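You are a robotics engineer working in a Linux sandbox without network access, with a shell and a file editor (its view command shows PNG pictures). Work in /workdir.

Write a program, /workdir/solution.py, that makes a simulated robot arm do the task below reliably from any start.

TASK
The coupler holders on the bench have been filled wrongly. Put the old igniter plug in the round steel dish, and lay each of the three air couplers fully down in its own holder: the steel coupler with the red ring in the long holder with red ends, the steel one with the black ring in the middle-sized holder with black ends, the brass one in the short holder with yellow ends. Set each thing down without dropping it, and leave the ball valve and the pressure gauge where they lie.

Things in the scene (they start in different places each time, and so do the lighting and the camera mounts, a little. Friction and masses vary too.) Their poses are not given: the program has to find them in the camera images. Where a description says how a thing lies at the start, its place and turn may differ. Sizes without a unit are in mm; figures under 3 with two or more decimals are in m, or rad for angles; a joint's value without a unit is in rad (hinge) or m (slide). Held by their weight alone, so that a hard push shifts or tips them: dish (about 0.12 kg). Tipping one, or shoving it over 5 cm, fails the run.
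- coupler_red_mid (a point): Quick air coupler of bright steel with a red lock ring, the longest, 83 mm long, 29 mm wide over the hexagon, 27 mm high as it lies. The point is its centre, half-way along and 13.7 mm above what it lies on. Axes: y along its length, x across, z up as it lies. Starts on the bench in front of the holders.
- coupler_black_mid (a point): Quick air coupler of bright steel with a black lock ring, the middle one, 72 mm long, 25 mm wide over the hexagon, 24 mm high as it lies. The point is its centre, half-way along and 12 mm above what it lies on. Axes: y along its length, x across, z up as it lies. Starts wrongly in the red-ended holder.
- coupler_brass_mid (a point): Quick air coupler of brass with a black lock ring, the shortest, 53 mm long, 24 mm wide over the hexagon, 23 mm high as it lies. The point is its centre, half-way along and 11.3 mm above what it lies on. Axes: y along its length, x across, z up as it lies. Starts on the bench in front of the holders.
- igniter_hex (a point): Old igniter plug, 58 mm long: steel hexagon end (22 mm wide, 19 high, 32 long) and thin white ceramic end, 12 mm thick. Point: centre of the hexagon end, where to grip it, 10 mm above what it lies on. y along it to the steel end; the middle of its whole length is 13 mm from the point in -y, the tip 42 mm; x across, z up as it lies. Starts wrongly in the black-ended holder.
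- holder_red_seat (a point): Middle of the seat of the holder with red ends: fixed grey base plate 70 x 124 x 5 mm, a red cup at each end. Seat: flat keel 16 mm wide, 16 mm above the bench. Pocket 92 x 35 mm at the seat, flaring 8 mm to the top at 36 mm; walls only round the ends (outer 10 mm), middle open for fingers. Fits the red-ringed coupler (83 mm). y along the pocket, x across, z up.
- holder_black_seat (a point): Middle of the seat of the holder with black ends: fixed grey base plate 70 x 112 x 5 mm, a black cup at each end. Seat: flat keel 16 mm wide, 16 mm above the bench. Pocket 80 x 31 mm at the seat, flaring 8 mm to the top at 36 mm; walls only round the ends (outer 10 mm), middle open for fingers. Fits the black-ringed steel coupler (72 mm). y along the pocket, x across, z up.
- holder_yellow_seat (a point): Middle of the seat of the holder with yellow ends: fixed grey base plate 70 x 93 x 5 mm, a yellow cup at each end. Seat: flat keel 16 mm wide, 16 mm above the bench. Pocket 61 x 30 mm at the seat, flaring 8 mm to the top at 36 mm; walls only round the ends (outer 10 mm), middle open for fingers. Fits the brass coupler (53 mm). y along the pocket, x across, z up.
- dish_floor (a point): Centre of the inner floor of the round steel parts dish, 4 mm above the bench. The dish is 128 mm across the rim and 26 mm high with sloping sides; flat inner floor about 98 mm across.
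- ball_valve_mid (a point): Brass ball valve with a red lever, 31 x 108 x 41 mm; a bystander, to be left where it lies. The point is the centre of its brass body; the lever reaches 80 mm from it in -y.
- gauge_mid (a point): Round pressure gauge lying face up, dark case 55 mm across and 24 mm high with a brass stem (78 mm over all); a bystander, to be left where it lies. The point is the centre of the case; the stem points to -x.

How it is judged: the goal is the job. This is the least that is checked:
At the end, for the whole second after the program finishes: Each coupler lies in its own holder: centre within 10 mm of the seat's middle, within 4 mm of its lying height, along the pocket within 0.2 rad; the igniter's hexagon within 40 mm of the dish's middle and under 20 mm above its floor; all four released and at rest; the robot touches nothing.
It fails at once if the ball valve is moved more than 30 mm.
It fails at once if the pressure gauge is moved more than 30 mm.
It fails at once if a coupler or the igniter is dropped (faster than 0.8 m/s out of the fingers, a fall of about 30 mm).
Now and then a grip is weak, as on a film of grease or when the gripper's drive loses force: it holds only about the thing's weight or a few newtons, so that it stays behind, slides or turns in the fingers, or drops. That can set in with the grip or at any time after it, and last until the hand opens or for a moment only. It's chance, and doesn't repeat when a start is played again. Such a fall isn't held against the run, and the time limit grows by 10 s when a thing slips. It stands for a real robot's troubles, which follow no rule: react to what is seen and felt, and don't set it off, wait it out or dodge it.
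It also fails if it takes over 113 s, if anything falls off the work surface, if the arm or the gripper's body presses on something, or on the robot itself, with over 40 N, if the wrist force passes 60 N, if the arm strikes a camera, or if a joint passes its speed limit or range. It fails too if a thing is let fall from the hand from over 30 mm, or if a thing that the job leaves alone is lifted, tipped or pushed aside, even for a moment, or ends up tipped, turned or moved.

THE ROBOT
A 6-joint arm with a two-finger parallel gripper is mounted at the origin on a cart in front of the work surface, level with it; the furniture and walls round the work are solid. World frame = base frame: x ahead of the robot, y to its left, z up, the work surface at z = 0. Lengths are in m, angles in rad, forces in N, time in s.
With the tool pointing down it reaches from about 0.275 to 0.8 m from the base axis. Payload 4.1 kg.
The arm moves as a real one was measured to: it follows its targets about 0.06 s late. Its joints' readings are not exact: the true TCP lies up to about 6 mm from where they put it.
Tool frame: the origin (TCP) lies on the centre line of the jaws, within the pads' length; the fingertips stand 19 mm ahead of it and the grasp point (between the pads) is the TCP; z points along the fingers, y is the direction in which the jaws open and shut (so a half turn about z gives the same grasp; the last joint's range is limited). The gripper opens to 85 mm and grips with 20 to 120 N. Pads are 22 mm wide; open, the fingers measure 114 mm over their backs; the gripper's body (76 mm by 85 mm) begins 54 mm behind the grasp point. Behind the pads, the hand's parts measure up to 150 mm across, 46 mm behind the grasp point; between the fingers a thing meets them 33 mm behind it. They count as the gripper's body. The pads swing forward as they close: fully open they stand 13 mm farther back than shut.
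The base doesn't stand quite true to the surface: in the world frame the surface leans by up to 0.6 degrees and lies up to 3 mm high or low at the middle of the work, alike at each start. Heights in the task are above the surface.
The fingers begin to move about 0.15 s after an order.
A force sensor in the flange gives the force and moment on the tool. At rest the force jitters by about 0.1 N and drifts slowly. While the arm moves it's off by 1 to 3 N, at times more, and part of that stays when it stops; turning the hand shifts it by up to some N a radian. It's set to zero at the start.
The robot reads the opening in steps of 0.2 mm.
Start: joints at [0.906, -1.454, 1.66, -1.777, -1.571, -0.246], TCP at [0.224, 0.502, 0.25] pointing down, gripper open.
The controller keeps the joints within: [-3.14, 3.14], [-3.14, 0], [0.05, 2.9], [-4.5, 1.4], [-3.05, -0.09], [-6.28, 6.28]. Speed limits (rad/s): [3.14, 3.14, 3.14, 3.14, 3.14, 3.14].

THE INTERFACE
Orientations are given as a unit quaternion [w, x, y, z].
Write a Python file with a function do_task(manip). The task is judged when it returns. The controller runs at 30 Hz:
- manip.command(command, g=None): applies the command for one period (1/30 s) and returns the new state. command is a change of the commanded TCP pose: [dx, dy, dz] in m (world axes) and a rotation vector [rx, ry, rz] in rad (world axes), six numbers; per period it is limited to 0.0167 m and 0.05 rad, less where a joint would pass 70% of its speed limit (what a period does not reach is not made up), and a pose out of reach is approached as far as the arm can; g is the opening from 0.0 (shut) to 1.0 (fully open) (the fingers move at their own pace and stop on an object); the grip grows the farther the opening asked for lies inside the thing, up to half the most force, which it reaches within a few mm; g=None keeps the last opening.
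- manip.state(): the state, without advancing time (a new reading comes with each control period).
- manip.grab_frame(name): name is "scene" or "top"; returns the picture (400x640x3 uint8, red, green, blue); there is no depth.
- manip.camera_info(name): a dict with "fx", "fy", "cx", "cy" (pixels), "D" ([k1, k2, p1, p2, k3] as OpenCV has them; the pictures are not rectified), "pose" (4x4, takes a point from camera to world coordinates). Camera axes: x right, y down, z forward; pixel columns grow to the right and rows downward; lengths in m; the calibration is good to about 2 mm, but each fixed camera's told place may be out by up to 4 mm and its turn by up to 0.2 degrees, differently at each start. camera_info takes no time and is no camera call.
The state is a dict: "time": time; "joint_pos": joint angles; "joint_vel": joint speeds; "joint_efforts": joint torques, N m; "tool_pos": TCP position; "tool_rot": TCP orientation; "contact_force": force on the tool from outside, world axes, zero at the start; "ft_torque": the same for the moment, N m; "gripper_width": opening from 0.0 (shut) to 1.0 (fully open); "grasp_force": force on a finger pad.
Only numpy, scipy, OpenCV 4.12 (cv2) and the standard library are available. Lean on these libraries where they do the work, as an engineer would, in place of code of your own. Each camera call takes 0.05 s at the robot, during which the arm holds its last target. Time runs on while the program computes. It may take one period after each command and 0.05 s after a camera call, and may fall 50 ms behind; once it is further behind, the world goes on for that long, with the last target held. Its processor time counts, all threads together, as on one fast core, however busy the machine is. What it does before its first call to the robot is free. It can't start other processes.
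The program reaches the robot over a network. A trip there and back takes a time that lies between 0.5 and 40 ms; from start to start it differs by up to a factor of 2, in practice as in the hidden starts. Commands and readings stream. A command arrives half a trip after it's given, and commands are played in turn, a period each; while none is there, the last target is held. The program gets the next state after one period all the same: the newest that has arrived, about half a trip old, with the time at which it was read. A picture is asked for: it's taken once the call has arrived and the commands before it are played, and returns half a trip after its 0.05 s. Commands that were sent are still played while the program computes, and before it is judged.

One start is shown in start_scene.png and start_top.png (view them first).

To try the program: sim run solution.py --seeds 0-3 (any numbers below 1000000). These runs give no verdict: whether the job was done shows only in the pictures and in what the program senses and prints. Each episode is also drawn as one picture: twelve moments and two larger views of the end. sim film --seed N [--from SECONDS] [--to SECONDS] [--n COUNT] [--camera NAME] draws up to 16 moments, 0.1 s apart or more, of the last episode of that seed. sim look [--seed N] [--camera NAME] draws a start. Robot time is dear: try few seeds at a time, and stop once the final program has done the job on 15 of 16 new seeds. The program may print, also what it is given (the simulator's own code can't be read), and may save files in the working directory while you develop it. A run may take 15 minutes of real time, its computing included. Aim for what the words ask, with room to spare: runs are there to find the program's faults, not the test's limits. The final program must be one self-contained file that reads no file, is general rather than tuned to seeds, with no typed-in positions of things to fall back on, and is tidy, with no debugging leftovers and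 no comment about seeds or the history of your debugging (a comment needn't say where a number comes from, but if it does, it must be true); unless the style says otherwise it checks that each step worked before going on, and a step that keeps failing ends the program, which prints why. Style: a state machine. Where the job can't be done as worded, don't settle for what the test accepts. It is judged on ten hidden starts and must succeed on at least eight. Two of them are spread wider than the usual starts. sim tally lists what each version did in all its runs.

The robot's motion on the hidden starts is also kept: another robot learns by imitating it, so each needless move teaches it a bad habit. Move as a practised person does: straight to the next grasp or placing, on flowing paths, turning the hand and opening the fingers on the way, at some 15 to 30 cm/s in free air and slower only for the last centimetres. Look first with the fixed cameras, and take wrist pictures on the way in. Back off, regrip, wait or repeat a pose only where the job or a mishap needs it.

View /workdir/start_scene.png

View /workdir/start_top.png

```bash
cd /workdir; ls -la; sim --help; sim run --help; sim look --help; sim film --help; nproc; python3 -c "import cv2,scipy,numpy;print(cv2.__version__,scipy.__version__,numpy.__version__)"
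```

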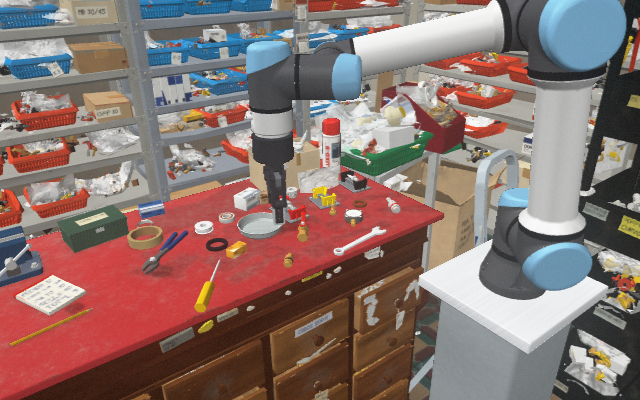

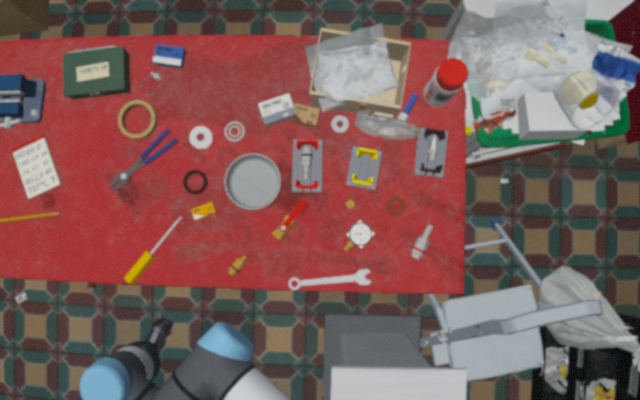

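```text
total 864
drwxr-xr-x  3 agent agent   4096 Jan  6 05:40 .
drwxr-xr-x 23 root  root    4096 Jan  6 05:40 ..
drwxr-xr-x  2 agent agent   4096 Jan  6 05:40 pics
-rw-r--r--  1 agent agent 467414 Jan  1  1970 start_scene.png
-rw-r--r--  1 agent agent 398917 Jan  1  1970 start_top.png
usage: sim [-h] {run,look,film,tally} ...

positional arguments:
  {run,look,film,tally}

options:
  -h, --help            show this help message and exit
usage: sim run [-h] [--seeds SEEDS] [--film] program

positional arguments:
  program

options:
  -h, --help     show this help message and exit
  --seeds SEEDS
  --film
usage: sim look [-h] [--seed SEED] [--camera CAMERA]

options:
  -h, --help       show this help message and exit
  --seed SEED
  --camera CAMERA
usage: sim film [-h] [--seed SEED] [--from START] [--to STOP] [--n N]
                [--camera CAMERA]

options:
  -h, --help       show this help message and exit
  --seed SEED
  --from START
  --to STOP
  --n N
  --camera CAMERA
4
4.12.0 1.16.1 2.3.5
```

```bash
cd /workdir; mkdir -p data; cat > cap.py <<'E'
import numpy as np, pickle, time, os
def do_task(m):
    d={'state':m.state()}
    for c in ('top','scene'):
        d[c+'_info']=m.camera_info(c)
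        d[c]=[m.grab_frame(c) for _ in range(4)]
    n=len(os.listdir('data'))
    pickle.dump(d,open('data/c_%d.pkl'%int(abs(d['top_info']['pose'][0][3])*1e7),'wb'))
    print(d['state'],d['top_info'],d['scene_info'])
E
time sim run cap.py --seeds 0-1; ls data pics; time sim look --seed 2 --camera top; sim tally
```

```text
seed 0: ran (2.02 s)
  peaks (forces smoothed over 0.04 s; joint_speed as a share of its limit): {'wrist_N': 0.02, 'joint_speed': 0.0}
  printed:
    {'time': 0.0, 'joint_pos': array([ 0.90588 , -1.453512,  1.660032, -1.777296, -1.5708  , -0.246156]), 'joint_vel': array([ 1.17698668e-03, -1.12689046e-03, -3.99478871e-03, -9.00909631e-04,
           -2.88493828e-03,  3.66308766e-05]), 'joint_efforts': array([ 2.01532693e-01, -2.82365113e+01, -2.26279456e+01, -2.51249538e+00,
            4.34859231e-03,  1.87154190e-03]), 'tool_pos': array([0.22364911, 0.50244283, 0.25029665]), 'tool_rot': array([ 5.02963708e-06,  8.38638244e-01,  5.44688806e-01, -9.02056026e-06]), 'contact_force': array([0., 0., 0.]), 'ft_torque': array([-9.06042205e-05, -1.27483033e-03,  7.71158123e-04]), 'grasp_force': 0.0, 'gripper_width': 1.0001405152224825} {'fx': 601.8563898056951, 'fy': 601.8563898056951, 'cx': 320.56501437936964, 'cy': 207.5162925165583, 'D': array([-0.19729721,  0.        ,  0.        ,  0.        ,  0.        ]), 'pose': array([[ 0.00411471, -0.99825348,  0.05893275,  0.44697698],
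           [-0.99998903, -0.0039757 ,  0.00247598,  0.20784527],
           [-0.00223736, -0.05894229, -0.99825888,  1.36436526],
           [ 0.        ,  0.        ,  0.        ,  1.        ]])} {'fx': 480.0242157072922, 'fy': 480.0242157072922, 'cx': 318.6420617104827, 'cy': 204.5041778532809, 'D': array([0.00044756, 0.        , 0.        , 0.        , 0.        ]), 'pose': array([[-0.60300217, -0.33634888,  0.72336561, -0.48701578],
           [-0.79709327,  0.29052871, -0.52937264,  0.89619074],
           [-0.03210458, -0.89580271, -0.44329087,  0.64721959],
           [ 0.        ,  0.        ,  0.        ,  1.        ]])}
seed 1: ran (1.98 s)
  peaks (forces smoothed over 0.04 s; joint_speed as a share of its limit): {'wrist_N': 0.02, 'joint_speed': 0.0}
  printed:
    {'time': 0.0, 'joint_pos': array([ 0.905904, -1.453488,  1.660008, -1.77732 , -1.570788, -0.246084]), 'joint_vel': array([-0.00106534,  0.00045379, -0.00351654,  0.00031367,  0.00335475,
            0.00286593]), 'joint_efforts': array([ 2.02539239e-01, -2.82425979e+01, -2.26256483e+01, -2.51180607e+00,
            9.47772702e-03,  4.33730446e-03]), 'tool_pos': array([0.22364467, 0.50246286, 0.25029786]), 'tool_rot': array([-4.53385356e-06,  8.38651316e-01,  5.44668679e-01,  3.88791913e-07]), 'contact_force': array([0., 0., 0.]), 'ft_torque': array([0.01477601, 0.0098501 , 0.00556776]), 'grasp_force': 0.0, 'gripper_width': 1.0001405152224825} {'fx': 601.8563898056951, 'fy': 601.8563898056951, 'cx': 320.56501437936964, 'cy': 207.5162925165583, 'D': array([-0.19729721,  0.        ,  0.        ,  0.        ,  0.        ]), 'pose': array([[-0.01942447, -0.99922668,  0.03418682,  0.44924644],
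           [-0.99980587,  0.01930002, -0.00396676,  0.19641099],
           [ 0.00330388, -0.03425723, -0.99940759,  1.36144045],
           [ 0.        ,  0.        ,  0.        ,  1.        ]])} {'fx': 480.0242157072922, 'fy': 480.0242157072922, 'cx': 318.6420617104827, 'cy': 204.5041778532809, 'D': array([0.00044756, 0.        , 0.        , 0.        , 0.        ]), 'pose': array([[-0.57741336, -0.3562769 ,  0.73461594, -0.47174148],
           [-0.81637058,  0.26464619, -0.51332395,  0.91397328],
           [-0.01152784, -0.89611894, -0.44366423,  0.65197645],
           [ 0.        ,  0.        ,  0.        ,  1.        ]])}
2 run
data:
c_4469769.pkl
c_4492464.pkl

pics:
picture: /workdir/pics/look_1.png
version 1, cap.py: 2 runs, on seeds 0-1; peak wrist force 0 N, highest fall 0 mm, largest shift of a thing to be left alone 0 mm
The program as it stands hasn't run.

real	0m15.725s
user	0m0.035s
sys	0m0.000s

real	0m3.460s
user	0m0.041s
sys	0m0.000s
```

```bash
cd /workdir; cat > v.py <<'E'
import pickle,glob,cv2,numpy as np
for i,f in enumerate(sorted(glob.glob('data/c_*'))):
    d=pickle.load(open(f,'rb'))
    t=np.array(d['top'],float); print(t.std(0).mean(), np.array(d['scene'],float).std(0).mean())
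    t=t.mean(0).astype(np.uint8)[90:310,180:500]
    cv2.imwrite(f'pics/t{i}.png',cv2.resize(t[...,::-1],None,fx=4,fy=4,interpolation=cv2.INTER_CUBIC))
    t=np.array(d['scene'],float).mean(0).astype(np.uint8)[140:300,200:460]
    cv2.imwrite(f'pics/s{i}.png',cv2.resize(t[...,::-1],None,fx=5,fy=5,interpolation=cv2.INTER_CUBIC))
E
python3 v.py; python3 -c "
import cv2;print(cv2.imread('pics/look_1.png').shape)"
```

View /workdir/pics/t0.png

View /workdir/pics/t1.png

View /workdir/pics/s1.png

View /workdir/pics/look_1.png

```text
1.4325874440673954 1.4590480119193363
1.5015027239410819 1.5322827052418475
(400, 640, 3)
```

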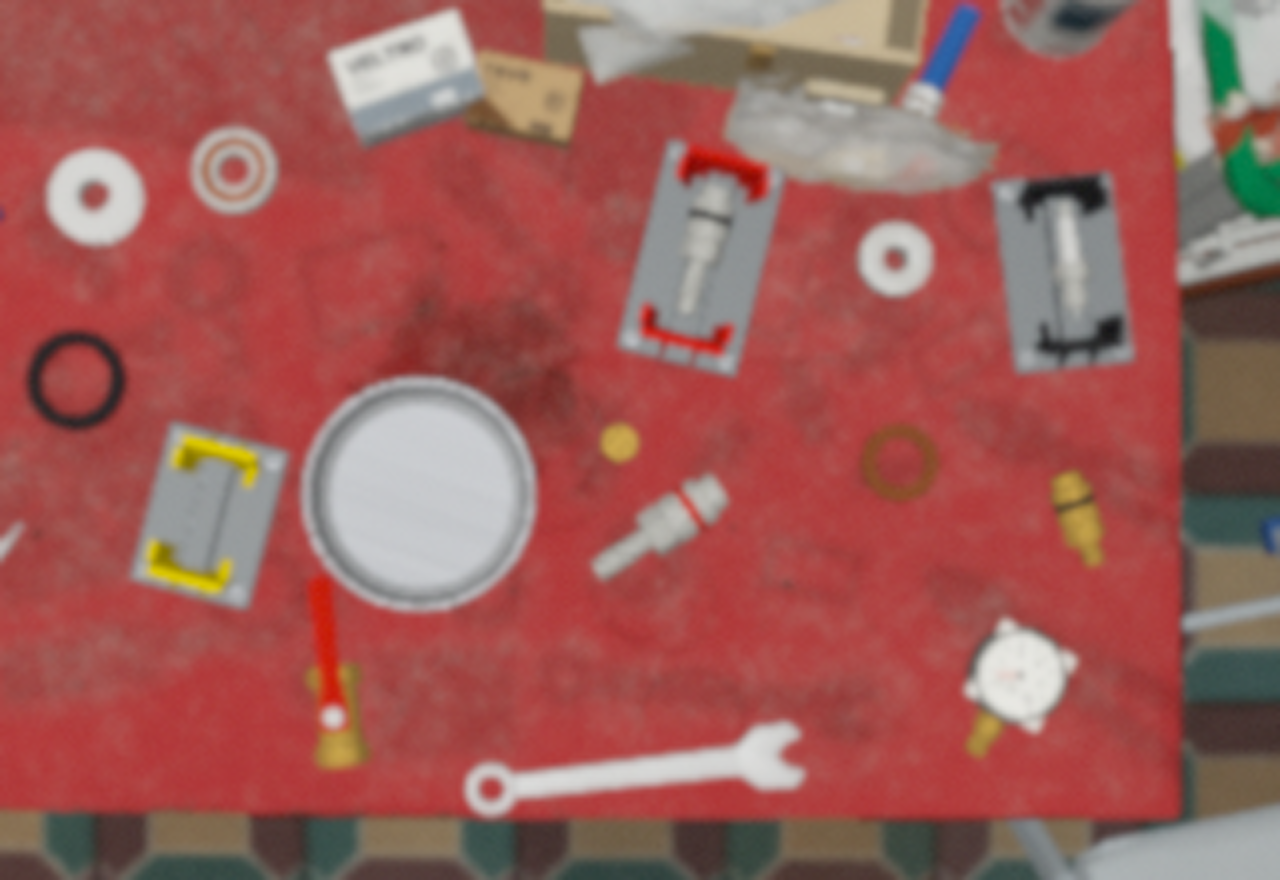

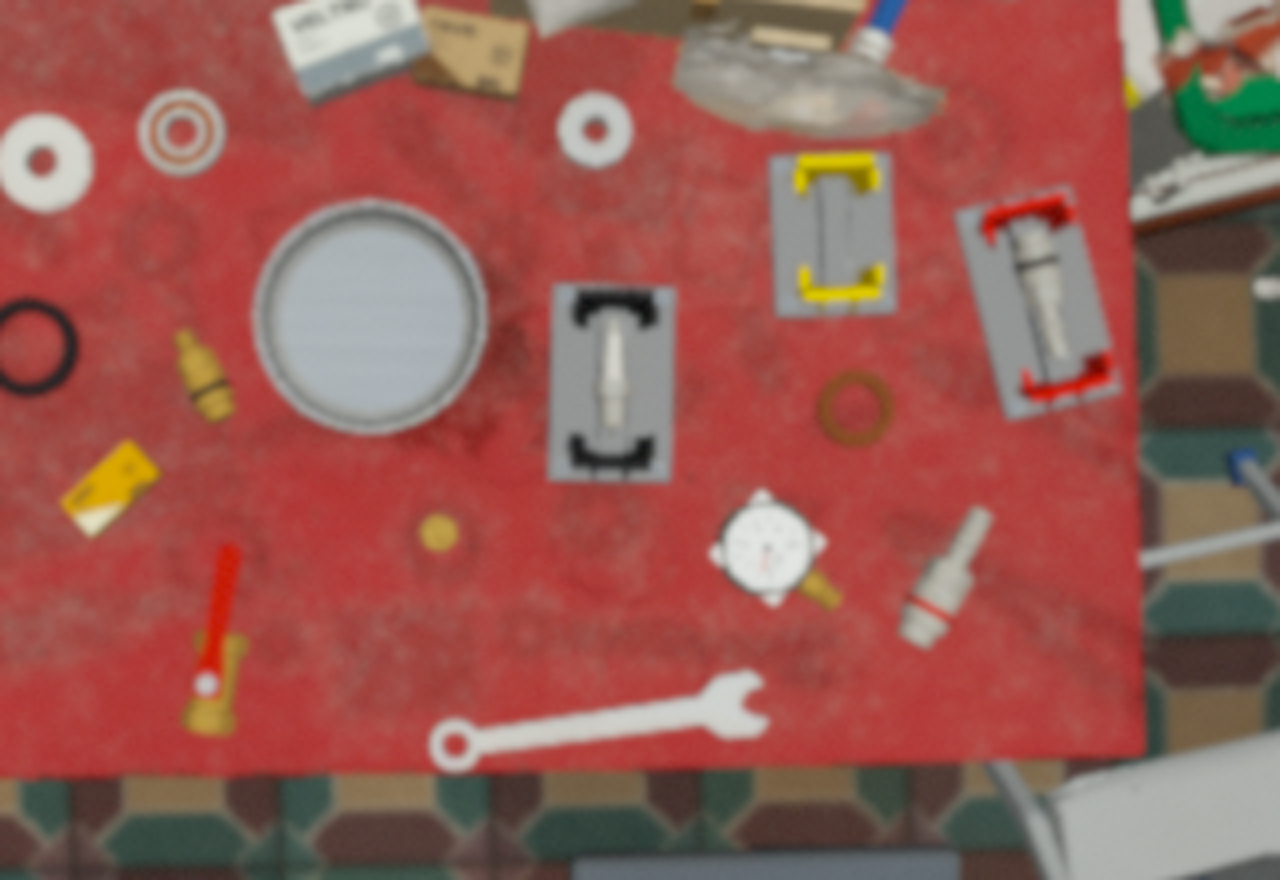

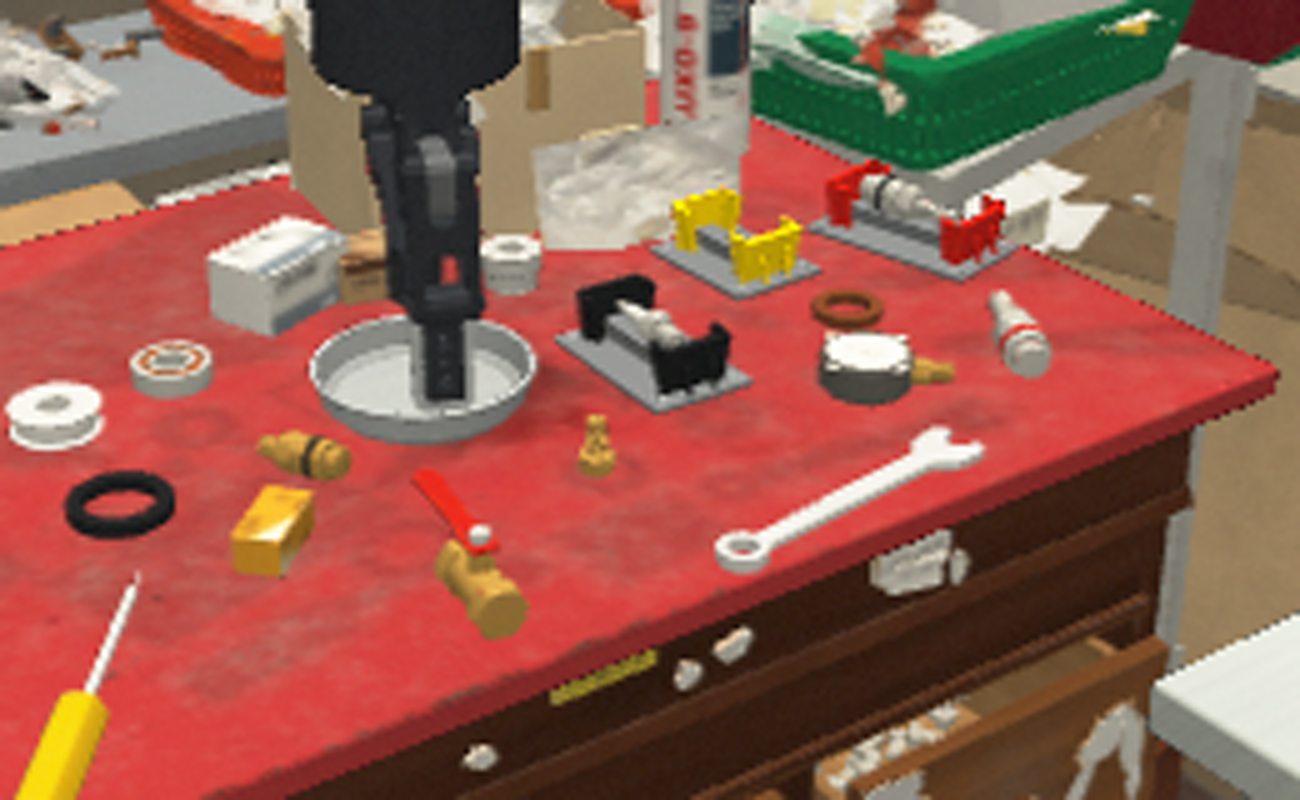

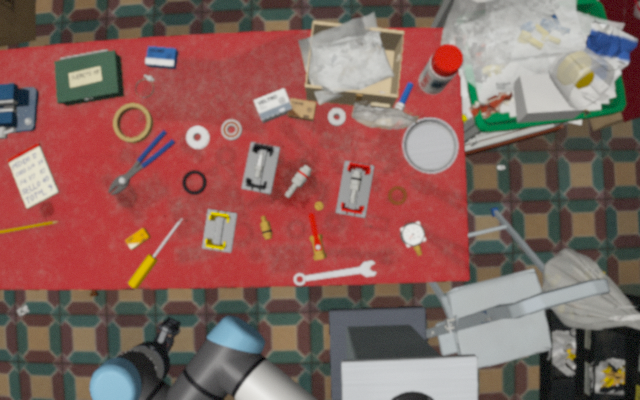

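```bash
cd /workdir; mkdir -p looks; for s in $(seq 0 59); do p=$(sim look --seed $s --camera top | awk '{print $2}'); mv $p looks/top_$s.png; done; python3 -c "
import cv2,numpy as np
for k in range(2):
  ims=[cv2.resize(cv2.imread(f'looks/top_{s}.png')[70:310,160:500],None,fx=1.4,fy=1.4,interpolation=cv2.INTER_CUBIC) for s in range(k*16+3,k*16+19)]
  cv2.imwrite(f'pics/m{k}.png',np.vstack([np.hstack(ims[i*4:i*4+4]) for i in range(4)]))"; sim tally
```

View /workdir/pics/m0.png

View /workdir/pics/m1.png

```text
version 1, cap.py: 2 runs, on seeds 0-1; peak wrist force 0 N, highest fall 0 mm, largest shift of a thing to be left alone 0 mm
The program as it stands hasn't run.
```

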